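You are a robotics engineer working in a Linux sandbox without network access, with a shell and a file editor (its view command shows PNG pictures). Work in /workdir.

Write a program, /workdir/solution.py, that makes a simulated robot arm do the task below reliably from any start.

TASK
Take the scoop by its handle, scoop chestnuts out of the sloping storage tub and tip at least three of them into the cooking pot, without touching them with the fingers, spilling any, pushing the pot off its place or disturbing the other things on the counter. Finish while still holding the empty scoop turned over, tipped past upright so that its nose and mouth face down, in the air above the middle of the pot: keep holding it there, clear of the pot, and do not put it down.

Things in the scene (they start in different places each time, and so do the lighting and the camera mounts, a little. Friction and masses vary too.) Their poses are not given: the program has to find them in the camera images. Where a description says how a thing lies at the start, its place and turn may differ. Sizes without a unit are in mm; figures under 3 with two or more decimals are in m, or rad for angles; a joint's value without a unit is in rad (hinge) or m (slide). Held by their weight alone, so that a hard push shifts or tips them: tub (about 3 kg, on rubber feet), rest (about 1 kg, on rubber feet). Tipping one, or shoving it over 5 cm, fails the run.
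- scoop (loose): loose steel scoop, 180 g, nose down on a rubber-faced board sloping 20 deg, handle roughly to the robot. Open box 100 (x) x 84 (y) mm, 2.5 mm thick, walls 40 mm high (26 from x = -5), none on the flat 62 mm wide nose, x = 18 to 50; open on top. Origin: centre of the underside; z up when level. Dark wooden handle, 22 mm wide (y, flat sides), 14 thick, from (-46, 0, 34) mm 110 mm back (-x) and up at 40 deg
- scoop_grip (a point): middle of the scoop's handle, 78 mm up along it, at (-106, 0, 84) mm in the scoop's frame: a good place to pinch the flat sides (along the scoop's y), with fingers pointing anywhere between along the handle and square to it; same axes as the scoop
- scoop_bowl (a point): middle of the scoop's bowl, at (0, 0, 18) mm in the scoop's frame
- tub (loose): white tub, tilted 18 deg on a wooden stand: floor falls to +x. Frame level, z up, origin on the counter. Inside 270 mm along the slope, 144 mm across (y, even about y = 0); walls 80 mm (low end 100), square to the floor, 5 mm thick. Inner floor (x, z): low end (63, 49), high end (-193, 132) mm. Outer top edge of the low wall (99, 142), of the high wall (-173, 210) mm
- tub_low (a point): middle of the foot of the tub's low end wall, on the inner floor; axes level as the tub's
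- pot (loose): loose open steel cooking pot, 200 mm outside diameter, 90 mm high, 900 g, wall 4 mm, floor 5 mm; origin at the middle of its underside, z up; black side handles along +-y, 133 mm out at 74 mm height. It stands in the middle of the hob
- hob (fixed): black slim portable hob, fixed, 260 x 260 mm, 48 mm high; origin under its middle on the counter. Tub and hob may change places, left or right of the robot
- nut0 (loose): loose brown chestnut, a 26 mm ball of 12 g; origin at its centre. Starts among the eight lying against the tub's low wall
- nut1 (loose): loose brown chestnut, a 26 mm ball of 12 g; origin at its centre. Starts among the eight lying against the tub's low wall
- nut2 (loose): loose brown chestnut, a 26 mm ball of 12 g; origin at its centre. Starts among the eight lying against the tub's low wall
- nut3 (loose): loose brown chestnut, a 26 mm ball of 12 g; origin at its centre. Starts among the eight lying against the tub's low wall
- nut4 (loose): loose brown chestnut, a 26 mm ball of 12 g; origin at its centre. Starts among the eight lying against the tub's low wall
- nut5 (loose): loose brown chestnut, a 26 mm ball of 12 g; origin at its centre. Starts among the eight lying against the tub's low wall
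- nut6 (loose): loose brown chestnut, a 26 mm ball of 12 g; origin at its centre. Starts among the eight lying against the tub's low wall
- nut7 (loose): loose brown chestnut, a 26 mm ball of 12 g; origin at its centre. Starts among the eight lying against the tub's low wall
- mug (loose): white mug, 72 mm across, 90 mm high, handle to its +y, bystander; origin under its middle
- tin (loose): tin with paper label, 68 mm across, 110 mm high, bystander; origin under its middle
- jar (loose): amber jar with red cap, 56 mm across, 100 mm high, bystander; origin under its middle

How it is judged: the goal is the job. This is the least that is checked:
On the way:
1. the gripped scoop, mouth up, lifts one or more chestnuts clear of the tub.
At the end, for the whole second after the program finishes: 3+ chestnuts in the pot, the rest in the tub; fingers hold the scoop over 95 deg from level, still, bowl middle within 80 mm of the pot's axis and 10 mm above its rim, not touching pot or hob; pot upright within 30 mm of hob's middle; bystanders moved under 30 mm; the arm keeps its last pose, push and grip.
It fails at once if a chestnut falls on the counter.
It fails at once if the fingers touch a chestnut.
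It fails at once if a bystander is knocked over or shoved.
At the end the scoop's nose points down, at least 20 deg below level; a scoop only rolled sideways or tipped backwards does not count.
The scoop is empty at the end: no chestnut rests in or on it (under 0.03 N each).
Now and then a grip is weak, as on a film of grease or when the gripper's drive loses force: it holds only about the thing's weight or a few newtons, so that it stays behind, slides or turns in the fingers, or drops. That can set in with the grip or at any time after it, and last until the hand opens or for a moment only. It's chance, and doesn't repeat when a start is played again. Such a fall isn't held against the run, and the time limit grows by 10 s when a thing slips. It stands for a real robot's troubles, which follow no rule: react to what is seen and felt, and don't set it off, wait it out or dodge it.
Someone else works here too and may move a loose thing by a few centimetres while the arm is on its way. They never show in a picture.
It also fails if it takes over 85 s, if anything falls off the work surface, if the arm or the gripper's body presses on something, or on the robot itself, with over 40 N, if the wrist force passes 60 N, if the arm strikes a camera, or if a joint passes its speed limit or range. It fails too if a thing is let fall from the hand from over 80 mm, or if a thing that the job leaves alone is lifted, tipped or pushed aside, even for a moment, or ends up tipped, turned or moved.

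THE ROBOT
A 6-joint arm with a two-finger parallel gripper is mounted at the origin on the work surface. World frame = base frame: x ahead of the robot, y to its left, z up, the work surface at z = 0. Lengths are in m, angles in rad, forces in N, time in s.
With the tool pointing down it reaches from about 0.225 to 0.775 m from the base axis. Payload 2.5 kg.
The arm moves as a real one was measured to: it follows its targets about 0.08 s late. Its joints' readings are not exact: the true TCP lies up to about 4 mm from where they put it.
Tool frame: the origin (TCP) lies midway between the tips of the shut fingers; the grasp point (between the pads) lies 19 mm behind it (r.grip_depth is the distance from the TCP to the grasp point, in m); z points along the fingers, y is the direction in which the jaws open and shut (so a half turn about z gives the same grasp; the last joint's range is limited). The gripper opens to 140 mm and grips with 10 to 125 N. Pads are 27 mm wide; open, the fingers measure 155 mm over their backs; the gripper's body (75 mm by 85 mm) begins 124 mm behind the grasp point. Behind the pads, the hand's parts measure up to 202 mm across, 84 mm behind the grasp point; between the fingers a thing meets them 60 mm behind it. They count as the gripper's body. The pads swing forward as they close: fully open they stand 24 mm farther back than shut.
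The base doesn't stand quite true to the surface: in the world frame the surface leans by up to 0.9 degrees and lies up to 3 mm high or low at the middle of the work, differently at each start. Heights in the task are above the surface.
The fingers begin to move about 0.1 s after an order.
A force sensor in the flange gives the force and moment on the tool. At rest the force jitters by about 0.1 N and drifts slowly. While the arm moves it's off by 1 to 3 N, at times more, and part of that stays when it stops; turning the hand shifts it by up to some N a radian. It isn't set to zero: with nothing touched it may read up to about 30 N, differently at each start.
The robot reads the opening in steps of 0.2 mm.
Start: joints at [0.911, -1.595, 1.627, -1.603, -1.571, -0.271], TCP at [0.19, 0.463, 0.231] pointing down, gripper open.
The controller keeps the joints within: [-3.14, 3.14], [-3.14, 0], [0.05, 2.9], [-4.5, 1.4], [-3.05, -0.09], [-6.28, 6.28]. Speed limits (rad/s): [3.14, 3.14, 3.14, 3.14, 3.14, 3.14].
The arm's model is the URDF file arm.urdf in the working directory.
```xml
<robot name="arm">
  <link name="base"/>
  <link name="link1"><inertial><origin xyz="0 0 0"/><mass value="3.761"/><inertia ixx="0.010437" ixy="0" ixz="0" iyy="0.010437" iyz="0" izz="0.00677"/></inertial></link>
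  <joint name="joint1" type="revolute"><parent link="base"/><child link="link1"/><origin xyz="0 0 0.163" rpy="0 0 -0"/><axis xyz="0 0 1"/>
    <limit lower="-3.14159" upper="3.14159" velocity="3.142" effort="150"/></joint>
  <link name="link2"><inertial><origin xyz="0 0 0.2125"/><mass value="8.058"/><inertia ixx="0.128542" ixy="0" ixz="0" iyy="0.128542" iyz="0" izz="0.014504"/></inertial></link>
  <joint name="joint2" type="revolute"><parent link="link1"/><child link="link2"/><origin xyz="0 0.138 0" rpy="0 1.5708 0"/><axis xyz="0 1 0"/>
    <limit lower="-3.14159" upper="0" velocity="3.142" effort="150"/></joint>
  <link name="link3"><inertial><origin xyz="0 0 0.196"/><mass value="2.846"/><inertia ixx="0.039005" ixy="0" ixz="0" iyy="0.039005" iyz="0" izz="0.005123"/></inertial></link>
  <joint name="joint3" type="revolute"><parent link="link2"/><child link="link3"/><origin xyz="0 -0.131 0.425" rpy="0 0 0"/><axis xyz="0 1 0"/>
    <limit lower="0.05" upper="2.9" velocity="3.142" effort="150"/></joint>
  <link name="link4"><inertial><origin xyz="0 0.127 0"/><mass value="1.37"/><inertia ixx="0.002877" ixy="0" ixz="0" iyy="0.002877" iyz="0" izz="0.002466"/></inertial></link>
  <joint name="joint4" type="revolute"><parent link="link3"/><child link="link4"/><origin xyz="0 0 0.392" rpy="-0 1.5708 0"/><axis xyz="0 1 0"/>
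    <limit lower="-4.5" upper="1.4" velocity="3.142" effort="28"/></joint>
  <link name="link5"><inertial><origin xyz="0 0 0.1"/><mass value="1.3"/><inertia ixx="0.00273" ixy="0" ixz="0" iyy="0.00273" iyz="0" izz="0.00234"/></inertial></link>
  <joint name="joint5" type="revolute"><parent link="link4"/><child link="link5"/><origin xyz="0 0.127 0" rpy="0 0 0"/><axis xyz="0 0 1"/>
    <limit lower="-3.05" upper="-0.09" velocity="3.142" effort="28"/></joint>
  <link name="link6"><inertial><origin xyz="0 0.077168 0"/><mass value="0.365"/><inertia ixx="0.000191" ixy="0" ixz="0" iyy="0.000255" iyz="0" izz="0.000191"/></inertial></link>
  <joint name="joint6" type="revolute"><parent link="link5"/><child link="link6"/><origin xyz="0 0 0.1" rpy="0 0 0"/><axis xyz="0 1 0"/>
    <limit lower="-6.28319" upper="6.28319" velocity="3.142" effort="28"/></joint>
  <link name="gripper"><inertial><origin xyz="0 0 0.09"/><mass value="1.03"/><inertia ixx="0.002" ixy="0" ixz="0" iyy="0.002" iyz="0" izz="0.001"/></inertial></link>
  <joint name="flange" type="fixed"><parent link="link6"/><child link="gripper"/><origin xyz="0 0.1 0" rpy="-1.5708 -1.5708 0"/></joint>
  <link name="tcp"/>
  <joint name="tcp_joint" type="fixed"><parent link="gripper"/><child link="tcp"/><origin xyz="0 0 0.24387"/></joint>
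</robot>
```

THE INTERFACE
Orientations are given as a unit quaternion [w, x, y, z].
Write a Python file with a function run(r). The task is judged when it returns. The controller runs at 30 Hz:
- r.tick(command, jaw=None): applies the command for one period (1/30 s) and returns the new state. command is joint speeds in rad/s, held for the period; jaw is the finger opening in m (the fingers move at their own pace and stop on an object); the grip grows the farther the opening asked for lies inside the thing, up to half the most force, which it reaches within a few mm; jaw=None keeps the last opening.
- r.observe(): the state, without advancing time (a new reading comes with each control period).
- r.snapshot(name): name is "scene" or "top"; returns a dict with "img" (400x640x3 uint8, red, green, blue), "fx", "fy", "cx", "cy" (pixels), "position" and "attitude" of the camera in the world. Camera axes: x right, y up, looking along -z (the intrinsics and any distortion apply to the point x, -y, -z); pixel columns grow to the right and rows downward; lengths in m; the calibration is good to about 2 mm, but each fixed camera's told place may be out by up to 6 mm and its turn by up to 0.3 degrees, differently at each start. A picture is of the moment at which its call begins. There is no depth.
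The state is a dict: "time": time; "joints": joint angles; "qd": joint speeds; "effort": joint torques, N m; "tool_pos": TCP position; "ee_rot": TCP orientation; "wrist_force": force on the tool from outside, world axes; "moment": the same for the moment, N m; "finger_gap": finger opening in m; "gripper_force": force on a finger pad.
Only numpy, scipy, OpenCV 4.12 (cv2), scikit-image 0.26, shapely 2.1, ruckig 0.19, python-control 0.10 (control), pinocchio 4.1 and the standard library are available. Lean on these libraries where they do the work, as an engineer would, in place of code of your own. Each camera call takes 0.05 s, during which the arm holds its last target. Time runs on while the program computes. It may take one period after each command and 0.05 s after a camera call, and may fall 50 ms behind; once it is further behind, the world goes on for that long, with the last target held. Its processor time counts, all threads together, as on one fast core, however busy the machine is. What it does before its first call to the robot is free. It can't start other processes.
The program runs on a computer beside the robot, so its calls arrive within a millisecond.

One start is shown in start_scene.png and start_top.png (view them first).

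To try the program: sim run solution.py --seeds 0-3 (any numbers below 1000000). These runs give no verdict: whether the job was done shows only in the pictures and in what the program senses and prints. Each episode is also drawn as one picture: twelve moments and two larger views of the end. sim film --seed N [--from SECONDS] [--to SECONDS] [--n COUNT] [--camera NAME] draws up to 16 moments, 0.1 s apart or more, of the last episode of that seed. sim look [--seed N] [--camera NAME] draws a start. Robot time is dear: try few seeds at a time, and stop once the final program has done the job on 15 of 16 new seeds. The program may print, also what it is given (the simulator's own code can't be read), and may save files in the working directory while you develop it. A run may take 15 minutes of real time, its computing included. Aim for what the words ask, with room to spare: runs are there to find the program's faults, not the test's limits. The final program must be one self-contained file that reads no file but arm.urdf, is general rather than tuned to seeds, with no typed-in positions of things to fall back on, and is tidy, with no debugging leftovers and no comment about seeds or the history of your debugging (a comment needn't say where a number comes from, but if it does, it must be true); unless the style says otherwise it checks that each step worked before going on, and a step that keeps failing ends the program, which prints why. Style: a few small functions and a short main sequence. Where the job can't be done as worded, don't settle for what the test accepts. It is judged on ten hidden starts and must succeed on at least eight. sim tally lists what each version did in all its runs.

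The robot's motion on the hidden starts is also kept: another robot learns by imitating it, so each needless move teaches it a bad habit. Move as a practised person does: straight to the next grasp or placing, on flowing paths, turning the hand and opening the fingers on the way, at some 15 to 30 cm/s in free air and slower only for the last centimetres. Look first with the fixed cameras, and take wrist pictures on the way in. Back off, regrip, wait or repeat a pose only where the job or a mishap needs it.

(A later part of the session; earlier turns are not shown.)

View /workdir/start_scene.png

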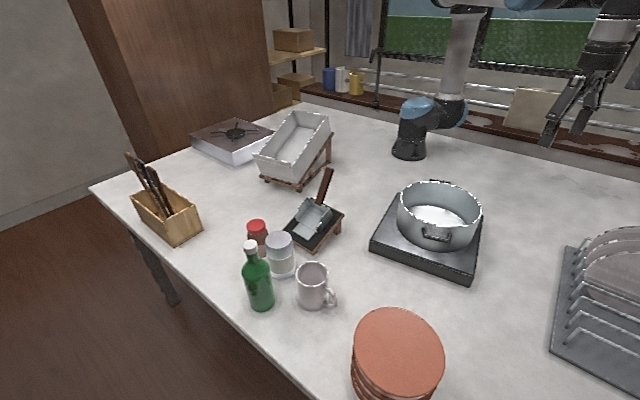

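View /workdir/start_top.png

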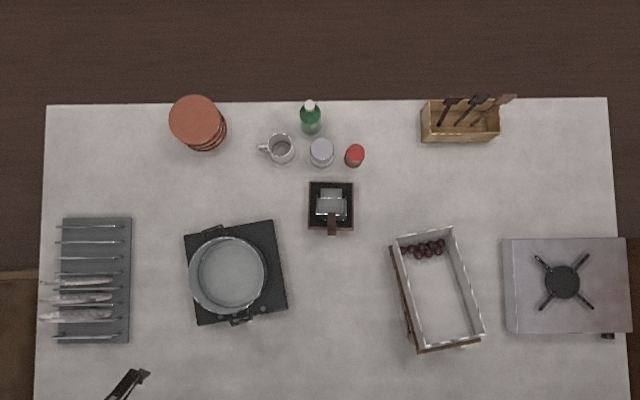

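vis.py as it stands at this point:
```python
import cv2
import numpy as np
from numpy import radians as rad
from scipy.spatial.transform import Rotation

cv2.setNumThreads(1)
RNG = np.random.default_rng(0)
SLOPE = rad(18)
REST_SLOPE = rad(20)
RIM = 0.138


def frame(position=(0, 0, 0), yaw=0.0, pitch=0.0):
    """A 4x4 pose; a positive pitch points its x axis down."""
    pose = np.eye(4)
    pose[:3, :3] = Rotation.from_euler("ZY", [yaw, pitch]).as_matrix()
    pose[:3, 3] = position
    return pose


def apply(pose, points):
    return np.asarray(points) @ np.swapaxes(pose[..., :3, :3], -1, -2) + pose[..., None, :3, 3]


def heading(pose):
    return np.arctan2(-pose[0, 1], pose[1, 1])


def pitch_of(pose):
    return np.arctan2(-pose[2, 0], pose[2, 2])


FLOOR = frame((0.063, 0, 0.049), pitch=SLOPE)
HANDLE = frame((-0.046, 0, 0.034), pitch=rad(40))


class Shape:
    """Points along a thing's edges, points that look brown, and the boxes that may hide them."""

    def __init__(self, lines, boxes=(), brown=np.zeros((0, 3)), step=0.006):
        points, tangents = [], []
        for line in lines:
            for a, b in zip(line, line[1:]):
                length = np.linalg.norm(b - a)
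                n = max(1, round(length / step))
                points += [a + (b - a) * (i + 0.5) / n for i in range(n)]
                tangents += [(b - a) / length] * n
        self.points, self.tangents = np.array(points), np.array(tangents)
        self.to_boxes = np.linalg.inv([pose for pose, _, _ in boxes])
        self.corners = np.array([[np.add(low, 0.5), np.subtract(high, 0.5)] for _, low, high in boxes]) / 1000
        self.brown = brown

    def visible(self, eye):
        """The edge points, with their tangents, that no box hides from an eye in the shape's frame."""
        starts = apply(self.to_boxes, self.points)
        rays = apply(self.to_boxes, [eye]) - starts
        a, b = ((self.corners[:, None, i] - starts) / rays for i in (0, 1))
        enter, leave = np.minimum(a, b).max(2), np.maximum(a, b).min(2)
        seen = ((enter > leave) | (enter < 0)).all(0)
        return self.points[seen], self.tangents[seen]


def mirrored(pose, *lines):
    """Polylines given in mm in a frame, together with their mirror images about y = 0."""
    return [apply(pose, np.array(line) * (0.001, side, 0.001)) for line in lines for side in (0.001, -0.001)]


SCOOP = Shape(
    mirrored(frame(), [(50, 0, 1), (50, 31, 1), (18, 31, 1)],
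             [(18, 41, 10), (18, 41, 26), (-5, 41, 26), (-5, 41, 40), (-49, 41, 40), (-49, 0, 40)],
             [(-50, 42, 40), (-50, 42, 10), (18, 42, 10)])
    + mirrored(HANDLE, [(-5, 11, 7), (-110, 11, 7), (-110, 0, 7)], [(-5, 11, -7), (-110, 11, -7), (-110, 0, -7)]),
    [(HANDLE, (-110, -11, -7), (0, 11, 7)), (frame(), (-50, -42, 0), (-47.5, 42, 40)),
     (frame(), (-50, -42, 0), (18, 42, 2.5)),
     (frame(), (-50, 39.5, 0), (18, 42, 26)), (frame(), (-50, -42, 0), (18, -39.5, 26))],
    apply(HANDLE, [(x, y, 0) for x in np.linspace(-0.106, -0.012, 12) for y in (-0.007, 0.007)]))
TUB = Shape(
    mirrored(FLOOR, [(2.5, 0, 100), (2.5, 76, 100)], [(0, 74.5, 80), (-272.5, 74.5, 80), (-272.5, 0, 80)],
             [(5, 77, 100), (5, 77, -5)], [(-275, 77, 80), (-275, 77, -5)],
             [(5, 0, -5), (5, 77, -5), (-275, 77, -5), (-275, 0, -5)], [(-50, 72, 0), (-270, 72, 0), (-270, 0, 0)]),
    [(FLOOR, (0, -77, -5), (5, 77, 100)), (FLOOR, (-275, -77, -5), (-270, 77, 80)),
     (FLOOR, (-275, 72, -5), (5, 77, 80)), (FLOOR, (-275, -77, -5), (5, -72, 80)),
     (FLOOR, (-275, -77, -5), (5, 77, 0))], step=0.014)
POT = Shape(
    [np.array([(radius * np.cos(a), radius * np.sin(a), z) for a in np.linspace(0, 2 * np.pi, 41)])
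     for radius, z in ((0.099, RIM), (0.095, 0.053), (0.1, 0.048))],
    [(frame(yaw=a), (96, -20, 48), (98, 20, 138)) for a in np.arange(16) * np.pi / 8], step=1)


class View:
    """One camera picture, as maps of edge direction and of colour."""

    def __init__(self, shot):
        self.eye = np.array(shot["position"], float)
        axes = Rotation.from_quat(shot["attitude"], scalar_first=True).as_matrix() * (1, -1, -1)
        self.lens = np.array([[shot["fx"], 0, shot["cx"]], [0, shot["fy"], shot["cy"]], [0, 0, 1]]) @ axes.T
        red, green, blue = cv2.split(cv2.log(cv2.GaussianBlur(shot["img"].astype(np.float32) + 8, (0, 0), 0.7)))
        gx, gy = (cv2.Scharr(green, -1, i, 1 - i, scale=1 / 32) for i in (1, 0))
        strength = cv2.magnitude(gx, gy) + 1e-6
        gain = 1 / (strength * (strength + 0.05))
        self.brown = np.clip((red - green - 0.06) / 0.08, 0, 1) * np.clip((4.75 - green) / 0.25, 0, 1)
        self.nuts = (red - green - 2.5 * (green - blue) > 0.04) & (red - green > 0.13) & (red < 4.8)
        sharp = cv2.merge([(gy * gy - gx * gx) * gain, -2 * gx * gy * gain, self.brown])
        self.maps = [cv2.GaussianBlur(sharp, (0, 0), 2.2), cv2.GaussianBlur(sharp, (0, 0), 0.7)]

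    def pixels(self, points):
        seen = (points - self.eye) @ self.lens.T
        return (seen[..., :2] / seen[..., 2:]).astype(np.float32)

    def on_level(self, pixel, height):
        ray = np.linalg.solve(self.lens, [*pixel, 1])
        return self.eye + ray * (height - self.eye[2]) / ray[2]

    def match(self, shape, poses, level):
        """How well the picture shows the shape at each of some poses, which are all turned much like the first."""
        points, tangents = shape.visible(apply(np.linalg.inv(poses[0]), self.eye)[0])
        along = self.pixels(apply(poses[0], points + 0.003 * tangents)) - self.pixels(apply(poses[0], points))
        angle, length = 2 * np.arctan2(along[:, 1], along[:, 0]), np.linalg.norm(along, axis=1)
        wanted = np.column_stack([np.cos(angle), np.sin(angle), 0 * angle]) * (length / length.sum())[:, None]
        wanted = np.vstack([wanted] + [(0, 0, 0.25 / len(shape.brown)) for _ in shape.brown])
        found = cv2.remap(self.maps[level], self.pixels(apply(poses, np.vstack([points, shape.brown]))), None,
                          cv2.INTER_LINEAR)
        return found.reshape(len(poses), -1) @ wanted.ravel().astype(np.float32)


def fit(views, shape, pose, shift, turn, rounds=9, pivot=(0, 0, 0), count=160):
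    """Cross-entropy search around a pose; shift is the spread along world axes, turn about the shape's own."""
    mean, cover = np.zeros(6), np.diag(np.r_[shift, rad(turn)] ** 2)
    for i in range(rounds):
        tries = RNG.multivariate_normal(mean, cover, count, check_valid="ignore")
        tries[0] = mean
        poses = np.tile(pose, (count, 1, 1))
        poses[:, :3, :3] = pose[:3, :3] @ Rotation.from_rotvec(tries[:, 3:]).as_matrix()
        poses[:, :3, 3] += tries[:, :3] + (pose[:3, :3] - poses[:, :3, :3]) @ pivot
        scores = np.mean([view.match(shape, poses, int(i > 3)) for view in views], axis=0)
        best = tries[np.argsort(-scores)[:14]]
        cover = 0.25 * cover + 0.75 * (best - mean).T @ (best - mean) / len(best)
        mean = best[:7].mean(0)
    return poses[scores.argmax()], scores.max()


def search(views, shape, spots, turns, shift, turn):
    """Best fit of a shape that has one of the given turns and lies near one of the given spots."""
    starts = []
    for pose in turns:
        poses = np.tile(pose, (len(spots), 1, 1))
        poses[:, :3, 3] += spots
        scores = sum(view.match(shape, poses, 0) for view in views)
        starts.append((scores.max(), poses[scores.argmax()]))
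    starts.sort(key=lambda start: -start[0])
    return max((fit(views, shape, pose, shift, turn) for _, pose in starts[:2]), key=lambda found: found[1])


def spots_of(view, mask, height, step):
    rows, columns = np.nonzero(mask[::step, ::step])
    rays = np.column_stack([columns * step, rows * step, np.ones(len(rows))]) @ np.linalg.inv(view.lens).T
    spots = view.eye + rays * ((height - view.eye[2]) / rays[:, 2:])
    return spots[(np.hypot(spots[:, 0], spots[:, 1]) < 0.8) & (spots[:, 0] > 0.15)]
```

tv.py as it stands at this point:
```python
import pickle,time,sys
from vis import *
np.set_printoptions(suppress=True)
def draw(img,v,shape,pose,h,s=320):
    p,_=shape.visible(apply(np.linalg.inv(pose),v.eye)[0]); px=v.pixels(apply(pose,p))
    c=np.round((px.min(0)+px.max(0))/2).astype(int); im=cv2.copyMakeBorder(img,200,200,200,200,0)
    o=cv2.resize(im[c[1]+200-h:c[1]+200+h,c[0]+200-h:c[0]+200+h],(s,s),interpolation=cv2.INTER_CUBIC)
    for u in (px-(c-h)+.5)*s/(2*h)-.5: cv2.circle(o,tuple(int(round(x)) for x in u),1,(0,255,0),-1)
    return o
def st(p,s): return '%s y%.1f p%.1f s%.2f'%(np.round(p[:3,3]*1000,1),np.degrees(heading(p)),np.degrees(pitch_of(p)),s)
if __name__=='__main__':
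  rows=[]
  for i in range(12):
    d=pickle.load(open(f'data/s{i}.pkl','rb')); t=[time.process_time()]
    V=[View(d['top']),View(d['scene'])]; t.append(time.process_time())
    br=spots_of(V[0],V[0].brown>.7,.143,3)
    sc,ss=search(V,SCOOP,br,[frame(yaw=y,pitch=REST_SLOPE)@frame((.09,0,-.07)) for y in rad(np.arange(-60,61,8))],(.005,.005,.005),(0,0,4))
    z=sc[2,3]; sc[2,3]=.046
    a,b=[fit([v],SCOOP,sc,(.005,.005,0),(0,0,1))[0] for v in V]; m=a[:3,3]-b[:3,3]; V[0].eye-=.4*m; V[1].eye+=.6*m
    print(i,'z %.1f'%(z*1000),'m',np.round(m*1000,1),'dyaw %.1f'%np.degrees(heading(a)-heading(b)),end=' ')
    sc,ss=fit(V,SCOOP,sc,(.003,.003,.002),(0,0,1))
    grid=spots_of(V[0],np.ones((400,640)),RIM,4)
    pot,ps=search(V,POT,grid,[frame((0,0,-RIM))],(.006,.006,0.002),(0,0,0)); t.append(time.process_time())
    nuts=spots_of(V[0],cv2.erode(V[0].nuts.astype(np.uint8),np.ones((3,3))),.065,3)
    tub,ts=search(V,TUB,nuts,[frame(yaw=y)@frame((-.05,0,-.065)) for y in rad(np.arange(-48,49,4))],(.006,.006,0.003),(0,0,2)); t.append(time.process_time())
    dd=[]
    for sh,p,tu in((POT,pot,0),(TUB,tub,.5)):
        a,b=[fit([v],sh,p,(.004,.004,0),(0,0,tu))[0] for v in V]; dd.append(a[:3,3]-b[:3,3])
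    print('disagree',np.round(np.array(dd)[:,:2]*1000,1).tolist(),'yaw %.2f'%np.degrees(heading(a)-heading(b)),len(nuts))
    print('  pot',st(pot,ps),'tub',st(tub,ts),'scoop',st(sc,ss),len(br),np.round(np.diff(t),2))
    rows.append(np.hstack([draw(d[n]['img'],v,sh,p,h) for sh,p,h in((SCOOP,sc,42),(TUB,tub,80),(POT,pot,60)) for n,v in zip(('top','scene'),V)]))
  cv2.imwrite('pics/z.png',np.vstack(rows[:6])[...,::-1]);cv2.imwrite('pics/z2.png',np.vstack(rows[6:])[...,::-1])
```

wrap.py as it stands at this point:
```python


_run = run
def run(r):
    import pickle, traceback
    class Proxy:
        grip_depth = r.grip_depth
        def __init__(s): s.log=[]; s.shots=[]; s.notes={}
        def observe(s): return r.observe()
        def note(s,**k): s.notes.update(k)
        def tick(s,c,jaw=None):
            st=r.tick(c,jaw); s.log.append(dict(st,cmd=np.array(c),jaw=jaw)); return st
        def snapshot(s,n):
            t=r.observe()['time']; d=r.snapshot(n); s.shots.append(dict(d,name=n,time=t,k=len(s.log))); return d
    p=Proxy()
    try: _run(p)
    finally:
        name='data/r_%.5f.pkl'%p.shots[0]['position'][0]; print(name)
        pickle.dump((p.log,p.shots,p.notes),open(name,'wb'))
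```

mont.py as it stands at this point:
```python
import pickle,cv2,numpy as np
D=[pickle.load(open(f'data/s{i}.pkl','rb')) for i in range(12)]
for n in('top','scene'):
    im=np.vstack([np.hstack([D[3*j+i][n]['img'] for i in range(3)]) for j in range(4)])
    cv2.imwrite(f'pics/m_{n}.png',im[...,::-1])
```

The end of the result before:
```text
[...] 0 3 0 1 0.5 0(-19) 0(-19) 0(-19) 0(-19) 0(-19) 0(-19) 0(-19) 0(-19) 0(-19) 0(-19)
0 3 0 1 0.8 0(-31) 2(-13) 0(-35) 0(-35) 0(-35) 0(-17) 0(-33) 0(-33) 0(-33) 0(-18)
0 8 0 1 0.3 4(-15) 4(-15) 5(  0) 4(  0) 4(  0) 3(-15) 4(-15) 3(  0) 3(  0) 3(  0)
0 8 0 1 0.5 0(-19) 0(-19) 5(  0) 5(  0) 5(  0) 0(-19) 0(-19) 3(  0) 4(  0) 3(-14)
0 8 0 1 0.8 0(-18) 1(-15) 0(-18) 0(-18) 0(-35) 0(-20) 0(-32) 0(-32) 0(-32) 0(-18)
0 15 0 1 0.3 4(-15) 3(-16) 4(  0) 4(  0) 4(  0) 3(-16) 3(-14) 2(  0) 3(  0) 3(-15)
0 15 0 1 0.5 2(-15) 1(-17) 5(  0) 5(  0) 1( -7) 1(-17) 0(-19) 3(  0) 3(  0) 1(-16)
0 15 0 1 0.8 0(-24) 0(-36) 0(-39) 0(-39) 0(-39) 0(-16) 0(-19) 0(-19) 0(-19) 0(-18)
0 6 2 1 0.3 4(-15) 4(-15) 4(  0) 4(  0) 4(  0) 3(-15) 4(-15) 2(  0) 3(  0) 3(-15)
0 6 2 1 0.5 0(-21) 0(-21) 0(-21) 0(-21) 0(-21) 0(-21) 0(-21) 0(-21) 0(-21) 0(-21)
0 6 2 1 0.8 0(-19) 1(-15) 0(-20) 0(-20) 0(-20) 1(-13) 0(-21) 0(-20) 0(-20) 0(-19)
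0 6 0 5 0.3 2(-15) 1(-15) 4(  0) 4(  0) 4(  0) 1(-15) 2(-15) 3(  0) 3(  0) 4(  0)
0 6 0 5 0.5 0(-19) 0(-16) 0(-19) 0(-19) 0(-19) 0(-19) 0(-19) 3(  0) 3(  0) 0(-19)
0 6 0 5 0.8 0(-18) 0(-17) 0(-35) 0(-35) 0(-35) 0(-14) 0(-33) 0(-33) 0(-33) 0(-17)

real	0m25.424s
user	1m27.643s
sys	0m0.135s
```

```bash
cd /workdir; cat > solution.py <<'E'
"""Scoop chestnuts out of the sloping tub and tip them into the pot.

Things are found by fitting their edges to both camera pictures. Motions are given as poses of the
scoop's nose: a place, a heading and a pitch (positive is nose down). The tub's floor and low wall
are found by touch.
"""
import cv2
import numpy as np
import pinocchio as pin
from numpy import radians as rad
from numpy.linalg import inv, norm
from scipy.ndimage import convolve1d, gaussian_filter1d
from scipy.spatial.transform import Rotation

cv2.setNumThreads(1)
RNG = np.random.default_rng(0)


class Failure(Exception):
    """The job cannot go on."""


class Mishap(Exception):
    """The scoop has to be gripped afresh."""


# ---------------------------------------------------------------- geometry

def frame(position=(0, 0, 0), yaw=0.0, pitch=0.0):
    pose = np.eye(4)
    pose[:3, :3] = pin.rpy.rpyToMatrix(0.0, float(pitch), float(yaw))
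    pose[:3, 3] = position
    return pose


def apply(pose, points):
    return np.asarray(points) @ np.swapaxes(pose[..., :3, :3], -1, -2) + pose[..., None, :3, 3]


def heading(pose):
    return np.arctan2(-pose[0, 1], pose[1, 1])


def pitch_of(pose):
    return np.arctan2(-pose[2, 0], pose[2, 2])


def polar(pose):
    """Radius, height, bearing from the base, heading and pitch."""
    x, y, z = pose[:3, 3]
    return np.array([np.hypot(x, y), z, np.arctan2(y, x), heading(pose), pitch_of(pose)])


def from_polar(radius, z, bearing, yaw, pitch):
    return frame((radius * np.cos(bearing), radius * np.sin(bearing), z), yaw, pitch)


def raised(pose, rise):
    return frame((0, 0, rise)) @ pose


def distance(a, b):
    """The way between two poses; a radian of turn counts as 0.25 m."""
    return max(norm(a[:3, 3] - b[:3, 3]), 0.25 * norm(pin.log3(a[:3, :3].T @ b[:3, :3])))


RATE = 30
NUTS, WANTED, NUT_RADIUS = 8, 3, 0.013
REST_HEIGHT, REST_SLOPE = 0.046, rad(20)            # of the scoop lying on its board
RIM = 0.138                                         # of the pot on the hob
TRAVEL_HEIGHT = 0.22
CARRY_PITCH, FINAL_PITCH = rad(-10), rad(105)
FLOOR = frame((0.063, 0, 0.049), pitch=rad(18))     # in the tub: foot of the low wall, x down the slope
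NOSE = frame((0.05, 0, 0))                          # in the scoop
HANDLE = frame((-0.046, 0, 0.034), pitch=rad(40))   # in the scoop
GRIP = frame((-0.106, 0, 0.084), pitch=rad(65))     # in the scoop: x along the fingers
TOOL = np.array([[0, 0, 1, 0.02], [0, -1, 0, 0], [1, 0, 0, 0], [0, 0, 0, 1]])   # the TCP in GRIP
JAW_OPEN = 0.07


# ---------------------------------------------------------------- seeing

class Shape:
    """A thing's edges, the boxes (pose, corners in mm) that may hide them, and points that look brown."""

    def __init__(self, name, lines, boxes, step, least_score, brown=np.zeros((0, 3))):
        points, tangents = [], []
        for line in lines:
            for a, b in zip(line, line[1:]):
                n = max(1, round(norm(b - a) / step))
                points += [a + (b - a) * (i + 0.5) / n for i in range(n)]
                tangents += [(b - a) / norm(b - a)] * n
        self.points, self.tangents = np.array(points), np.array(tangents)
        self.to_boxes = inv([pose for pose, _, _ in boxes])
        self.corners = np.array([[np.add(low, 0.5), np.subtract(high, 0.5)] for _, low, high in boxes]) / 1000
        self.name, self.least_score, self.brown = name, least_score, brown

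    def visible(self, eye):
        """The edge points, with their tangents, that are seen from an eye in the shape's frame."""
        starts = apply(self.to_boxes, self.points)
        rays = apply(self.to_boxes, eye) - starts
        a, b = ((self.corners[:, None, i] - starts) / rays for i in (0, 1))
        enter, leave = np.minimum(a, b).max(2), np.maximum(a, b).min(2)
        seen = ((enter > leave) | (enter < 0)).all(0)
        return self.points[seen], self.tangents[seen]


def mirrored(pose, *lines):
    """Polylines given in mm in a frame, together with their mirror images about y = 0."""
    return [apply(pose, np.array(line) * (1, side, 1) / 1000) for line in lines for side in (1, -1)]


SCOOP = Shape(
    "scoop",
    mirrored(frame(), [(50, 0, 1), (50, 31, 1), (18, 31, 1)], [(-50, 42, 40), (-50, 42, 10), (18, 42, 10)],
             [(18, 41, 10), (18, 41, 26), (-5, 41, 26), (-5, 41, 40), (-49, 41, 40), (-49, 0, 40)])
    + mirrored(HANDLE, [(-5, 11, 7), (-110, 11, 7), (-110, 0, 7)], [(-5, 11, -7), (-110, 11, -7), (-110, 0, -7)]),
    [(HANDLE, (-110, -11, -7), (0, 11, 7)), (frame(), (-50, -42, 0), (-47.5, 42, 40)),
     (frame(), (-50, -42, 0), (18, 42, 2.5)), (frame(), (-50, 39.5, 0), (18, 42, 26)),
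     (frame(), (-50, -42, 0), (18, -39.5, 26))],
    step=0.006, least_score=0.3,
    brown=apply(HANDLE, [(x, y, 0) for x in np.linspace(-0.106, -0.012, 12) for y in (-0.007, 0.007)]))
TUB = Shape(
    "tub",
    mirrored(FLOOR, [(2.5, 0, 100), (2.5, 76, 100)], [(0, 74.5, 80), (-272.5, 74.5, 80), (-272.5, 0, 80)],
             [(5, 77, 100), (5, 77, -5)], [(-275, 77, 80), (-275, 77, -5)],
             [(5, 0, -5), (5, 77, -5), (-275, 77, -5), (-275, 0, -5)], [(-50, 72, 0), (-270, 72, 0), (-270, 0, 0)]),
    [(FLOOR, (0, -77, -5), (5, 77, 100)), (FLOOR, (-275, -77, -5), (-270, 77, 80)),
     (FLOOR, (-275, 72, -5), (5, 77, 80)), (FLOOR, (-275, -77, -5), (5, -72, 80)),
     (FLOOR, (-275, -77, -5), (5, 77, 0))],
    step=0.014, least_score=0.2)
POT = Shape(
    "pot",
    [np.array([(radius * np.cos(a), radius * np.sin(a), z) for a in np.linspace(0, 2 * np.pi, 41)])
     for radius, z in ((0.099, RIM), (0.095, 0.053), (0.1, 0.048))],
    [(frame(yaw=a), (96, -20, 48), (98, 20, 138)) for a in np.arange(16) * np.pi / 8],
    step=0.016, least_score=0.2)


class View:
    """One picture, as coarse and fine maps of edge direction and brownness."""

    def __init__(self, shot, correction):
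        self.eye = shot["position"] + correction
        axes = Rotation.from_quat(shot["attitude"], scalar_first=True).as_matrix() * (1, -1, -1)
        self.lens = np.array([[shot["fx"], 0, shot["cx"]], [0, shot["fy"], shot["cy"]], [0, 0, 1]]) @ axes.T
        red, green, _ = cv2.split(cv2.log(cv2.GaussianBlur(shot["img"].astype(np.float32) + 8, (0, 0), 0.7)))
        gx, gy = (cv2.Scharr(green, -1, i, 1 - i, scale=1 / 32) for i in (1, 0))
        strength = cv2.magnitude(gx, gy) + 1e-6
        gain = 1 / (strength * (strength + 0.05))
        self.brown = np.clip((red - green - 0.06) / 0.08, 0, 1) * np.clip((4.75 - green) / 0.25, 0, 1)
        sharp = cv2.merge([(gy * gy - gx * gx) * gain, -2 * gx * gy * gain, self.brown])
        self.maps = [cv2.GaussianBlur(sharp, (0, 0), blur) for blur in (2.2, 0.7)]

    def pixels(self, points):
        seen = (points - self.eye) @ self.lens.T
        return (seen[..., :2] / seen[..., 2:]).astype(np.float32)

    def spots(self, height, step, least_brown):
        """Points within reach, at a height, that are seen in every step-th pixel that is brown enough."""
        rows, columns = np.nonzero(self.brown[::step, ::step] >= least_brown)
        rays = np.column_stack([columns * step, rows * step, np.ones(len(rows))]) @ inv(self.lens).T
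        spots = self.eye + rays * (height - self.eye[2]) / rays[:, 2:]
        return spots[(norm(spots[:, :2], axis=1) < 0.8) & (spots[:, 0] > 0.2)]

    def match(self, shape, poses, fine):
        """How well the picture shows the shape at each pose; all are turned much like the first."""
        points, tangents = shape.visible(apply(inv(poses[0]), self.eye))
        along = self.pixels(apply(poses[0], points + 0.003 * tangents)) - self.pixels(apply(poses[0], points))
        angle, length = 2 * np.arctan2(along[:, 1], along[:, 0]), norm(along, axis=1)
        wanted = np.column_stack([np.cos(angle), np.sin(angle), 0 * angle]) * (length / length.sum())[:, None]
        wanted = np.vstack([wanted] + [(0, 0, 0.25 / len(shape.brown)) for _ in shape.brown])
        pixels = self.pixels(apply(poses, np.vstack([points, shape.brown])))
        found = cv2.remap(self.maps[fine], pixels, None, cv2.INTER_LINEAR)
        return found.reshape(len(poses), -1) @ wanted.ravel().astype(np.float32)

    def nut_map(self, floor, xs, ys):
        """Where chestnuts lie on a floor, as a mask over a grid given in mm in the floor's frame."""
        x, y = np.meshgrid(xs / 1000, ys / 1000, indexing="ij")
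        points = apply(floor, np.dstack([x, y, np.full_like(x, NUT_RADIUS)]))
        return cv2.remap(self.brown, self.pixels(points), None, cv2.INTER_LINEAR) > 0.6


def fit(views, shape, pose, shift, turn, count=160):
    """Cross-entropy search around a pose, spread by shift (mm, world axes) and turn (degrees, own axes)."""
    mean, spread = np.zeros(6), np.diag(np.r_[np.divide(shift, 1000), rad(turn)] ** 2)
    for i in range(9):
        tries = RNG.multivariate_normal(mean, spread, count, check_valid="ignore")
        tries[0] = mean
        poses = np.tile(pose, (count, 1, 1))
        poses[:, :3, :3] = pose[:3, :3] @ Rotation.from_rotvec(tries[:, 3:]).as_matrix()
        poses[:, :3, 3] += tries[:, :3]
        scores = np.mean([view.match(shape, poses, fine=i > 3) for view in views], axis=0)
        best = tries[np.argsort(-scores)[:14]]
        spread = 0.25 * spread + 0.75 * (best - mean).T @ (best - mean) / len(best)
        mean = best[:7].mean(0)
    return poses[scores.argmax()], scores.max()


def search(views, shape, turns, offsets, shift, turn, refined=2):
    """Try each turned pose at each offset and refine the best; None if the shape is not there."""
    if len(offsets) == 0:
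        return None
    offsets, starts = np.vstack([np.mean(offsets, axis=0), offsets]), []
    for pose in turns:
        poses = np.tile(pose, (len(offsets), 1, 1))
        poses[:, :3, 3] += offsets
        scores = sum(view.match(shape, poses, fine=False) for view in views)
        starts.append((poses[scores.argmax()], scores.max()))
    starts.sort(key=lambda start: -start[1])
    pose, score = max((fit(views, shape, pose, shift, turn) for pose, _ in starts[:refined]), key=lambda f: f[1])
    return pose if score > shape.least_score else None


def locate(views, shape, *where):
    pose = search(views, shape, *where)
    if pose is None:
        raise Failure(f"cannot see the {shape.name}")
    return pose


def find_scoop(views, heights, pitches, widest_yaw, turn):
    """Look for the scoop with its handle on each brown spot."""
    turns = [frame(yaw=yaw, pitch=pitch) @ frame((0.09, 0, -0.07))
             for yaw in rad(np.arange(-widest_yaw, widest_yaw + 1, 8)) for pitch in pitches]
    spots = np.vstack([views[0].spots(height, 3, 0.7) for height in heights])
    return locate(views, SCOOP, turns, spots, (5, 5, 5), turn)


def track(views, shape, pose):
    """The pose of a standing thing that someone may have moved."""
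    turns = [frame(pose[:3, 3], heading(pose) + yaw, pitch_of(pose))
             for yaw in rad([0] if shape is POT else np.arange(-15, 16, 5))]
    offsets = np.mgrid[-56:57:8, -56:57:8, 0:1].reshape(3, -1).T / 1000
    found = locate(views, shape, turns, offsets, (4, 4, 0), (0, 0, 0 if shape is POT else 2), 1)
    if norm(found[:3, 3] - pose[:3, 3]) < 0.005 and abs(heading(inv(pose) @ found)) < rad(4):
        return pose
    return from_polar(*polar(fit(views, shape, found, (2, 2, 2), (0, 0, 1))[0]))


class Cameras:
    """The two fixed cameras, shifted by the first survey so that they agree."""

    def __init__(self, r):
        self.r, self.corrections = r, np.zeros((2, 3))

    def look(self):
        return [View(self.r.snapshot(name), shift) for name, shift in zip(("top", "scene"), self.corrections)]

    def survey(self):
        """Poses of the scoop on its board, the tub and the pot."""
        views = self.look()
        scoop = find_scoop(views, [REST_HEIGHT + 0.097], [REST_SLOPE], 60, (0, 0, 4))
        scoop[2, 3] = REST_HEIGHT
        by_top, by_scene = (fit([view], SCOOP, scoop, (5, 5, 0), (0, 0, 1))[0][:3, 3] for view in views)
        self.corrections = np.outer((-0.4, 0.6), by_top - by_scene)
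        for view, shift in zip(views, self.corrections):
            view.eye += shift
        scoop = from_polar(*polar(fit(views, SCOOP, scoop, (4, 4, 1), (0, 0, 1))[0]))
        turns = [frame(yaw=yaw) @ frame((-0.05, 0, -0.066)) for yaw in rad(np.arange(-45, 46, 5))]
        tub = locate(views, TUB, turns, views[0].spots(0.066, 3, 0.9), (6, 6, 3), (0, 0, 2))
        pot = locate(views, POT, [frame((0, 0, -RIM))], views[0].spots(RIM, 4, 0), (6, 6, 0), (0, 0, 0))
        return scoop, tub, pot


def count_nuts(views, floor, back, front, half_width):
    """Chestnuts seen on a patch of floor (mm), judged by the area they cover."""
    area = max(view.nut_map(floor, np.arange(back, front), np.arange(-half_width, half_width)).sum() for view in views)
    return round(area / (np.pi * (1000 * NUT_RADIUS) ** 2))


def choose_lane(top, floor):
    """Where (x, y on the floor) to start a stroke that gathers most and runs no side wall into the heap."""
    xs, ys, lanes = np.arange(-90, 6), np.arange(-68, 69), np.arange(-20, 21)
    nuts = top.nut_map(floor, xs, ys)
    depth = nuts.sum(0).astype(float)
    if depth.sum() < 200:
        raise Failure("no chestnuts to be seen in the tub")
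    heaped = gaussian_filter1d(np.maximum(depth - 24, 0), 5)
    merit = [depth[abs(ys - y) < 35].mean() - heaped[abs(ys - y) == 41].sum() for y in lanes]
    return xs[nuts.sum(1) > 10].min() / 1000 - 0.022, lanes[np.argmax(merit)] / 1000


# ---------------------------------------------------------------- moving

class Arm:
    """Moves the scoop's nose, or the place where it will be once the scoop is gripped."""

    def __init__(self, r):
        self.model = pin.buildModelFromUrdf("arm.urdf")
        self.data, self.tcp = self.model.createData(), self.model.getFrameId("tcp")
        self.r, self.state = r, r.observe()
        self.q, self.speed = np.array(self.state["joints"]), np.zeros(6)
        self.hold = inv(NOSE) @ GRIP @ TOOL         # the TCP in the nose's frame
        self.jaw, self.watch_grip = JAW_OPEN, False

    def tool(self, q):
        pin.framesForwardKinematics(self.model, self.data, q)
        return self.data.oMf[self.tcp].homogeneous

    def nose(self):
        return self.tool(self.q) @ inv(self.hold)

    def scoop(self):
        return self.nose() @ inv(NOSE)

    def believe(self, scoop):
        """Take the held scoop to be at this pose."""
        self.hold = inv(scoop @ NOSE) @ self.tool(self.q)

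    def has_handle(self):
        return 0.012 < self.state["finger_gap"] < 0.03

    def grips_firmly(self):
        return self.has_handle() and self.state["gripper_force"] > 25

    def solve(self, nose, q, margin=0.02):
        """Joints near q that put the nose at a pose, or None."""
        for _ in range(25):
            error = pin.log6(inv(self.tool(q)) @ nose @ self.hold).vector
            if norm(error) < 1e-5:
                room = np.minimum(q - self.model.lowerPositionLimit, self.model.upperPositionLimit - q)
                return q if (room > margin).all() else None
            jacobian = pin.computeFrameJacobian(self.model, self.data, q, self.tcp)
            q = q + jacobian.T @ np.linalg.solve(jacobian @ jacobian.T + 1e-5 * np.eye(6), error)
        return None

    def path(self, legs, blend, rate=RATE):
        """Poses along legs (pose, speed), which curve around the base; corners are blended over a time."""
        poses = [self.nose()] + [pose for pose, _ in legs]
        times = np.cumsum([0] + [distance(a, b) / speed + 1e-6 for a, (b, speed) in zip(poses, legs)])
        ticks = np.arange(-blend / 2, times[-1] + blend / 2 + 1 / rate, 1 / rate)
        window = np.hanning(2 * round(blend * rate / 2) + 3)
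        knots = np.unwrap([polar(pose) for pose in poses], axis=0)
        rows = convolve1d([np.interp(ticks, times, k) for k in knots.T], window / window.sum(), mode="nearest")
        return (from_polar(*row) for row in rows.T)

    def can_follow(self, legs):
        q = self.q
        for pose in self.path(legs, blend=0, rate=5):
            q = self.solve(pose, q, margin=(0.1, 0.1, 0.3, 0.1, 0.07, 0.1))
            if q is None:
                return False
        return True

    def tick(self, speed):
        self.state = self.r.tick(speed, self.jaw)
        self.q, self.speed = self.q + speed / RATE, speed

    def halt(self, seconds):
        for _ in range(round(seconds * RATE)):
            self.tick(self.speed * 0.7)

    def step(self, nose):
        """Advance to a nearby pose, over several periods if a joint would turn fast."""
        q = self.solve(nose, self.q)
        if q is None:
            self.halt(0.3)
            raise Failure("the way leads out of the arm's reach")
        periods = 1 + int(abs(q - self.q).max() * RATE / 2.4)
        speed = (q - self.q) * RATE / periods
        for _ in range(periods):
            self.tick(speed)
        if self.watch_grip and not self.grips_firmly():
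            self.halt(0.3)
            raise Mishap("the grip gave way")

    def move(self, legs, blend=0.6, most_force=20):
        """Follow the legs, but back away from whatever pushes on the hand."""
        usual, trail = self.state["wrist_force"], []
        for pose in self.path(legs, blend):
            self.step(pose)
            trail.append(pose)
            usual = 0.97 * usual + 0.03 * self.state["wrist_force"]
            if norm(self.state["wrist_force"] - usual) > most_force:
                for earlier in trail[-2:-9:-1]:
                    self.step(earlier)
                self.halt(0.2)
                raise Mishap("the hand met an obstacle")

    def hop(self, goal, height=TRAVEL_HEIGHT):
        """Up, across and down to a pose."""
        corners = [raised(pose, max(0, height - pose[2, 3])) for pose in (self.nose(), goal)]
        self.move([(pose, 0.28) for pose in corners + [goal]], blend=0.7)


# ---------------------------------------------------------------- the job

def see_held_scoop(arm, views):
    """The scoop's pose, wherever it has swung or slid to between the pads."""
    turns = [arm.scoop() @ GRIP @ frame(pitch=swing) @ inv(GRIP) for swing in rad(np.arange(-70, 71, 7))]
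    offsets = np.mgrid[-8:17:8, 0:1, -16:9:8].reshape(3, -1).T / 1000 @ arm.scoop()[:3, :3].T
    return search(views, SCOOP, turns, offsets, (4, 4, 4), (0, 3, 0))


def check_hold(arm, views):
    scoop = see_held_scoop(arm, views)
    if scoop is None or abs(pitch_of(inv(scoop) @ arm.scoop())) > rad(7) or norm((scoop - arm.scoop())[:3, 3]) > 0.018:
        raise Mishap("the scoop has slipped in the fingers")
    return scoop


def take_scoop(arm, cameras, scoop):
    """Grip the handle and lift the scoop a little; returns where it lay and a look from there."""
    arm.hold = inv(NOSE) @ GRIP @ TOOL
    if distance(arm.scoop(), scoop) > 0.12:
        arm.hop(raised(scoop @ NOSE, 0.07), height=0.16)
        scoop = track(cameras.look(), SCOOP, scoop)
    above = raised(scoop @ NOSE, np.clip(arm.scoop()[2, 3] - scoop[2, 3], 0, 0.055))
    arm.move([(above, 0.2), (scoop @ NOSE, 0.14)], blend=0.4)
    arm.jaw = 0.0
    arm.halt(0.5)
    if not arm.grips_firmly():
        raise Mishap("the fingers have no firm hold of the handle")
    arm.watch_grip = True
    arm.move([(raised(scoop @ NOSE, 0.04), 0.2)], blend=0.35)
    views = cameras.look()
    check_hold(arm, views)
    return scoop, views


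def touch_floor(arm, floor, legs):
    """Follow the legs, the last of them slow, until the floor lifts the nose; returns the force before that."""
    moments, forces = [], []
    for pose in arm.path(legs, blend=0.4):
        arm.step(pose)
        if (inv(floor) @ pose)[2, 3] < 0.009:
            moments.append(arm.state["moment"] @ floor[:3, 1])
            forces.append(arm.state["wrist_force"] @ floor[:3, :3])
        if len(moments) > 5:
            free = np.median(forces[:-3], axis=0)
            if np.median(moments[-12:-3]) - max(moments[-2:]) > 0.08 or forces[-1][2] - free[2] > 3:
                return free
    raise Mishap("the scoop did not meet the tub's floor")


def push_to_wall(arm, floor, free):
    """Slide the nose under the chestnuts to the low wall, giving way sideways where one jams."""
    nose, force, stalled = inv(floor) @ arm.nose(), np.zeros(3), 0
    while nose[0, 3] < 0.012 and stalled < (3 if nose[0, 3] > -0.004 else RATE):
        force += 0.6 * (arm.state["wrist_force"] @ floor[:3, :3] - free - force)
        pace = np.interp(nose[0, 3], (-0.035, -0.02), (0.05, 0.022))
        forward = pace * np.clip((7 + force[0]) / 4.5, -0.3, 1)
        aside = 0.005 * (force[1] - np.clip(force[1], -0.7, 0.7)) * (force[0] < -2.5)
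        nose[0, 3] += forward / RATE
        nose[1, 3] = np.clip(nose[1, 3] + aside / RATE, -0.024, 0.024)
        stalled += force[0] < -4
        arm.step(floor @ nose)
    return nose[:3, 3]


def dig(arm, cameras, tub):
    """One stroke through the tub, ending mouth up above it; returns the tub's pose."""
    def at(x, y, z, pitch=rad(7)):
        return tub @ FLOOR @ frame((x, y, z), pitch=pitch)

    arm.hop(at(-0.07, 0, 0.105))
    views = cameras.look()
    tub = track(views, TUB, tub)
    seen = fit(views[:1], SCOOP, check_hold(arm, views), (2, 2, 0), (0, 0, 0))[0]
    arm.believe(seen)
    x, y = choose_lane(views[0], tub @ FLOOR)
    free = touch_floor(arm, tub @ FLOOR, [(at(x, y, 0.085), 0.18), (at(x, y, 0.013), 0.18), (at(x, y, -0.012), 0.015)])
    x, y, z = push_to_wall(arm, tub @ FLOOR, free) - (0.003, 0, 0)
    level = CARRY_PITCH - pitch_of(FLOOR)
    arm.move([(at(x, y, z + 0.003), 0.05), (at(x, y, z + 0.06, level), 0.13), (at(x, y, 0.085, level), 0.08),
              (at(x - 0.015, y, 0.15, level), 0.18)], blend=0.4)
    return tub


def pouring_legs(start, pot, turn):
    """Carry the scoop to the pot, tip it low inside, then turn it over; turn is its last heading from the radial."""
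    bearing = polar(pot)[2]

    def at(x, z, share, pitch):
        return frame(pot[:3, 3], bearing + share * turn) @ frame((x, 0, RIM + z), pitch=pitch)

    arrival = at(0.02, 0.075, 0.5, CARRY_PITCH)
    halfway = (polar(start) + polar(arrival)) / 2
    halfway[:2] = max(halfway[0], 0.6), TRAVEL_HEIGHT + 0.01
    return [(raised(start, TRAVEL_HEIGHT - start[2, 3]), 0.2), (from_polar(*halfway), 0.25), (arrival, 0.25),
            (at(0.025, 0.025, 0.55, CARRY_PITCH), 0.16), (at(0.025, -0.03, 0.62, rad(20)), 0.18),
            (at(0.02, -0.035, 0.72, rad(45)), 0.18), (at(-0.03, 0.025, 1, FINAL_PITCH), 0.22)]


def pour(arm, pot, turn_over):
    """Empty the scoop into the pot. The hand ends beyond the nose, so it has to swing sideways to stay in reach."""
    inward = -np.sign(pot[1, 3])
    for turn in rad([90, 100, 110, 120, 130, 140, -90, -100, -110, -120, -130]):
        legs = pouring_legs(arm.nose(), pot, inward * turn)
        if arm.can_follow(legs):
            return arm.move(legs if turn_over else legs[:-1], blend=0.7)
    raise Failure("the arm cannot turn the scoop over above the pot")


def fill_pot(arm, cameras, views, tub, pot):
    """Scoop and pour until enough chestnuts are in the pot and the scoop is turned over above it."""
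    delivered = count_nuts(views[:1], raised(pot, 0.053), -92, 92, 92)
    for _ in range(5):
        if delivered < WANTED:
            tub = dig(arm, cameras, tub)
            views = cameras.look()
            load = count_nuts(views[:1], check_hold(arm, views), -46, 40, 40)
            if load == 0:
                continue
            delivered += load
        pot = track(views, POT, pot)
        pour(arm, pot, turn_over=delivered >= WANTED)
        if delivered >= WANTED:
            views = cameras.look()
            check_hold(arm, views)
            delivered = min(delivered, NUTS - count_nuts(views[:1], tub @ FLOOR, -90, 6, 68))
            if delivered >= WANTED:
                return delivered
    raise Failure("too few chestnuts come out of the tub")


def lay_down(arm, cameras, home):
    """Put a scoop that hangs askew back on its board: nose first, then let it pivot flat."""
    def sighted():
        scoop = see_held_scoop(arm, cameras.look())
        if scoop is not None:
            arm.believe(scoop)

    sighted()
    if norm((arm.nose() - home @ NOSE)[:3, 3]) > 0.08:
        lean = pitch_of(arm.hold @ inv(TOOL))
        pitch = max(REST_SLOPE, rad(60) - lean)
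        arm.hop(frame(raised(home @ NOSE, 0.07)[:3, 3], heading(home), pitch))
        sighted()
    hand, legs = frame(yaw=heading(home), pitch=pitch_of(arm.tool(arm.q) @ inv(TOOL))), []
    for pitch in np.linspace(max(pitch_of(arm.nose()), REST_SLOPE), REST_SLOPE, 4):
        pads = frame(raised(home @ NOSE, 0.002)[:3, 3], heading(home), pitch) @ arm.hold @ inv(TOOL)
        legs.append((frame(pads[:3, 3]) @ hand @ TOOL @ inv(arm.hold), 0.07))
    try:
        arm.move(legs, blend=0.3, most_force=10)
    except Mishap:
        print("the scoop met its board early")


def let_go(arm, cameras, home):
    """Free the hand after a mishap; returns where the scoop then lies."""
    arm.watch_grip = False
    held = arm.has_handle()
    if held:
        lay_down(arm, cameras, home)
    arm.jaw, arm.hold = JAW_OPEN, inv(NOSE) @ GRIP @ TOOL
    arm.halt(0.5)
    if held:
        return track(cameras.look(), SCOOP, home)
    radius, z, bearing, _, _ = polar(arm.nose())
    arm.hop(from_polar(min(radius, 0.5), max(z, TRAVEL_HEIGHT), bearing, bearing, REST_SLOPE))
    scoop = find_scoop(cameras.look(), np.arange(0.07, 0.22, 0.018), rad([0, 20]), 96, (4, 6, 4))
    if abs(scoop[2, 1]) > 0.3:
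        raise Failure("the scoop lies on its side")
    return from_polar(*polar(scoop))


def run(r):
    arm, cameras = Arm(r), Cameras(r)
    try:
        scoop, tub, pot = cameras.survey()
        home = scoop
        for attempt in range(4):
            try:
                if attempt:
                    scoop = let_go(arm, cameras, home)
                scoop, views = take_scoop(arm, cameras, scoop)
                home = home if attempt else scoop
                delivered = fill_pot(arm, cameras, views, tub, pot)
                print(f"done: about {delivered} chestnuts tipped into the pot")
                return
            except Mishap as mishap:
                print(f"mishap: {mishap}")
        raise Failure("the scoop cannot be held")
    except Failure as failure:
        print(f"stopped: {failure}")
E
cat > wrap.py <<'E'


_run = run
FAULT = None
def _st(p): return None if p is None else '%s y%.1f p%.1f'%(np.round(p[:3,3]*1000,1),np.degrees(heading(p)),np.degrees(pitch_of(p)))
def run(r):
    import pickle
    np.set_printoptions(suppress=True,precision=2)
    class Proxy:
        def __init__(s): s.log=[]; s.shots=[]; s.notes={'held':[]}
        def observe(s): return r.observe()
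        def tick(s,c,jaw=None):
            st=FAULT(r,c,jaw) if FAULT else r.tick(c,jaw); s.log.append(dict(st,cmd=np.array(c),jaw=jaw)); return st
        def snapshot(s,n):
            t=r.observe()['time']; d=r.snapshot(n); s.shots.append(dict(d,name=n,time=t,k=len(s.log))); return d
    p=Proxy(); G=globals(); last=[]
    def hook(name,f):
        o=G.setdefault('_o_'+name,G[name])
        def w(*a,**k):
            v=o(*a,**k); m=f(v,*a)
            if m: print('%.1f'%(p.log[-1]['time'] if p.log else 0),name,m)
            return v
        G[name]=w
    hook('fit',lambda v,*a:last.append(v[1]))
    hook('locate',lambda v,vs,sh,*a:'%s %s %.2f'%(sh.name,_st(v),last[-1]))
    hook('see_held_scoop',lambda v,arm,vs:p.notes['held'].append((len(p.shots),arm.scoop(),v,[x.eye for x in vs])) or '%s %.2f'%(_st(None if v is None else inv(arm.scoop())@v),max(last[-2:])))
    hook('choose_lane',lambda v,*a:str(np.array(v)*1000))
    hook('touch_floor',lambda v,arm,F,*a:p.notes.update(F=F,hold=arm.hold) or _st(inv(F)@arm.nose()))
    hook('push_to_wall',lambda v,*a:str(v*1000))
    hook('count_nuts',lambda v,vs,fl,b,f,h:'%d %s'%(v,np.array([x.nut_map(fl,np.arange(b,f),np.arange(-h,h)).sum()/531 for x in (vs if isinstance(vs,list) else [vs])])))
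    try: _run(p)
    finally:
        name='data/r_%.5f.pkl'%p.shots[0]['position'][0]; print(name, 'q',p.log[-1]['joints'] if p.log else '')
        pickle.dump((p.log,p.shots,p.notes),open(name,'wb'))
E
cat > mc.py <<'E'
from solution import *
import solution as S
np.set_printoptions(suppress=True,precision=2,linewidth=200)
class R:
    def __init__(s): s.c=[]
    def observe(s): return dict(joints=[0.911,-1.595,1.627,-1.603,-1.571,-0.271],wrist_force=np.zeros(3))
    def tick(s,c,j): s.c.append(c); return s.observe()
g=np.random.default_rng(1); o=S.pouring_legs; T=[0]
def pl(a,b,t): T[0]=t; return o(a,b,t)
S.pouring_legs=pl; out=[]
for i in range(150):
    s=g.choice([-1,1]); 
    tub=from_polar(g.uniform(.45,.67),0,s*g.uniform(.27,.72),g.uniform(-.35,.35),0); pot=from_polar(g.uniform(.49,.72),0,-s*g.uniform(.35,.7),0,0)
    sc=frame((g.uniform(.47,.68),g.uniform(-.12,.12),.046),g.uniform(-.62,.62),REST_SLOPE)
    r=R(); a=Arm(r); k='pick'
    try:
        a.hop(sc@NOSE,.16); k='dig'; at=lambda x,z,p:tub@FLOOR@frame((x,0,z),pitch=rad(p))
        a.hop(at(-.07,.1,7)); a.move([(at(-.07,0,7),.18),(at(0,0,7),.05),(at(0,.06,-28),.13),(at(-.015,.15,-28),.18)]); k='pour'; n=len(r.c); pour(a,pot,True)
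        c=abs(np.array(r.c)); out.append((polar(pot)[0],s,np.degrees(T[0])*s,c[:n].max(),c[n:].max(),a.q[2],a.q[4],len(c)/30))
    except Failure as e: print(k,e,polar(tub),polar(pot))
out=np.array(sorted(out)); print(out[::5]); print(out.max(0),out.min(0))
E
OMP_NUM_THREADS=1 python mc.py
cat > ts.py <<'E'
from solution import *
import pickle,time
np.set_printoptions(suppress=True,precision=3,linewidth=200)
for i in range(12):
    d=pickle.load(open(f'data/s{i}.pkl','rb'))
    class R: snapshot=staticmethod(lambda n:d[n])
    c=Cameras(R); t=time.process_time(); s,tb,p=c.survey(); t=time.process_time()-t; V=c.look()
    print(i,'%.2f'%t,s[:3,3],tb[:3,3],'%.1f'%np.degrees(heading(tb)),p[:2,3],np.array(choose_lane(V[0],tb@FLOOR)),count_nuts(V[:1],tb@FLOOR,-90,6,68),count_nuts(V[:1],raised(p,.053),-92,92,92))
E
OMP_NUM_THREADS=1 python ts.py
```

```text
[[  0.49  -1.    90.     0.71   1.45   1.23  -0.92  17.2 ]
 [  0.5   -1.    90.     0.74   1.6    1.2   -0.91  15.43]
 [  0.51  -1.    90.     1.85   1.47   1.19  -0.9   16.87]
 [  0.51  -1.    90.     1.6    1.61   1.18  -0.9   17.57]
 [  0.52   1.    90.     1.22   1.52   1.21  -2.65  17.3 ]
 [  0.53  -1.    90.     0.72   1.39   1.12  -0.88  16.33]
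 [  0.54  -1.    90.     0.72   1.29   1.06  -0.86  16.9 ]
 [  0.55  -1.    90.     0.72   1.26   1.03  -0.85  17.73]
 [  0.56  -1.    90.     0.83   1.14   1.01  -0.84  17.9 ]
 [  0.56   1.    90.     0.71   1.62   1.08  -2.67  17.4 ]
 [  0.56  -1.    90.     1.9    1.12   0.99  -0.84  17.23]
 [  0.57   1.    90.     0.88   0.97   1.03  -2.68  17.07]
 [  0.58   1.    90.     0.93   0.99   1.02  -2.68  17.4 ]
 [  0.59   1.    90.     0.77   1.27   0.97  -2.69  17.73]
 [  0.61  -1.    90.     0.72   1.     0.81  -0.79  17.8 ]
 [  0.62   1.    90.     0.73   1.17   0.88  -2.7   18.13]
 [  0.62   1.    90.     0.71   1.66   0.86  -2.7   16.97]
 [  0.63   1.    90.     1.5    1.13   0.81  -2.71  17.3 ]
 [  0.63  -1.    90.     0.87   1.05   0.66  -0.77  17.37]
 [  0.64   1.    90.     0.93   0.97   0.75  -2.71  18.37]
 [  0.65  -1.    90.     0.71   1.06   0.57  -0.76  17.8 ]
 [  0.65  -1.    90.     1.     1.21   0.54  -0.75  16.6 ]
 [  0.66  -1.   100.     0.74   0.92   0.93  -0.63  16.5 ]
 [  0.67  -1.   100.     0.73   0.88   0.9   -0.63  17.17]
 [  0.67   1.    90.     0.77   1.1    0.57  -2.73  16.97]
 [  0.69  -1.   100.     0.72   1.09   0.82  -0.61  17.5 ]
 [  0.69  -1.   100.     0.73   0.88   0.8   -0.61  16.87]
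 [  0.7   -1.   100.     0.72   1.01   0.77  -0.6   17.93]
 [  0.71   1.   100.     0.99   1.09   0.94  -2.87  17.47]
 [  0.71  -1.   110.     0.75   0.88   1.1   -0.47  18.53]]
[  0.72   1.   110.     1.95   2.09   1.27  -0.47  19.33] [ 0.49 -1.   90.    0.71  0.79  0.52 -2.87 15.43]
0 0.29 [0.523 0.118 0.047] [0.474 0.388 0.   ] -16.1 [ 0.564 -0.224] [-0.064 -0.014] 8 0
1 0.23 [0.588 0.081 0.047] [ 0.474 -0.206 -0.001] 15.7 [0.507 0.361] [-0.068 -0.012] 8 0
2 0.25 [0.563 0.114 0.046] [ 0.473  0.365 -0.001] -10.4 [ 0.564 -0.225] [-0.064 -0.015] 8 0
3 0.21 [0.523 0.03  0.045] [ 0.495 -0.167 -0.006] 15.3 [0.523 0.32 ] [-0.059 -0.018] 8 0
4 0.23 [0.486 0.091 0.046] [ 0.477  0.324 -0.002] -14.4 [ 0.538 -0.336] [-0.065 -0.02 ] 8 0
5 0.22 [0.575 0.078 0.046] [ 0.629 -0.177 -0.004] -7.6 [0.48  0.393] [-0.072 -0.006] 9 0
6 0.22 [0.668 0.034 0.047] [0.481 0.295 0.002] -3.8 [ 0.616 -0.312] [-0.066 -0.02 ] 8 0
7 0.23 [ 0.603 -0.045  0.045] [ 0.448 -0.341 -0.003] -10.1 [0.568 0.221] [-0.062 -0.007] 8 0
8 0.23 [ 0.558 -0.052  0.046] [ 0.46   0.355 -0.005] 9.3 [ 0.606 -0.366] [-0.065 -0.019] 9 0
9 0.24 [ 0.534 -0.075  0.046] [0.46  0.238 0.001] 13.5 [ 0.595 -0.337] [-0.067 -0.004] 9 0
10 0.20 [ 0.542 -0.041  0.046] [ 0.501  0.225 -0.002] -11.1 [ 0.551 -0.295] [-0.063 -0.014] 7 0
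11 0.22 [ 0.625 -0.093  0.046] [ 0.402  0.231 -0.001] -15.9 [ 0.43  -0.281] [-0.063 -0.017] 8 0
```

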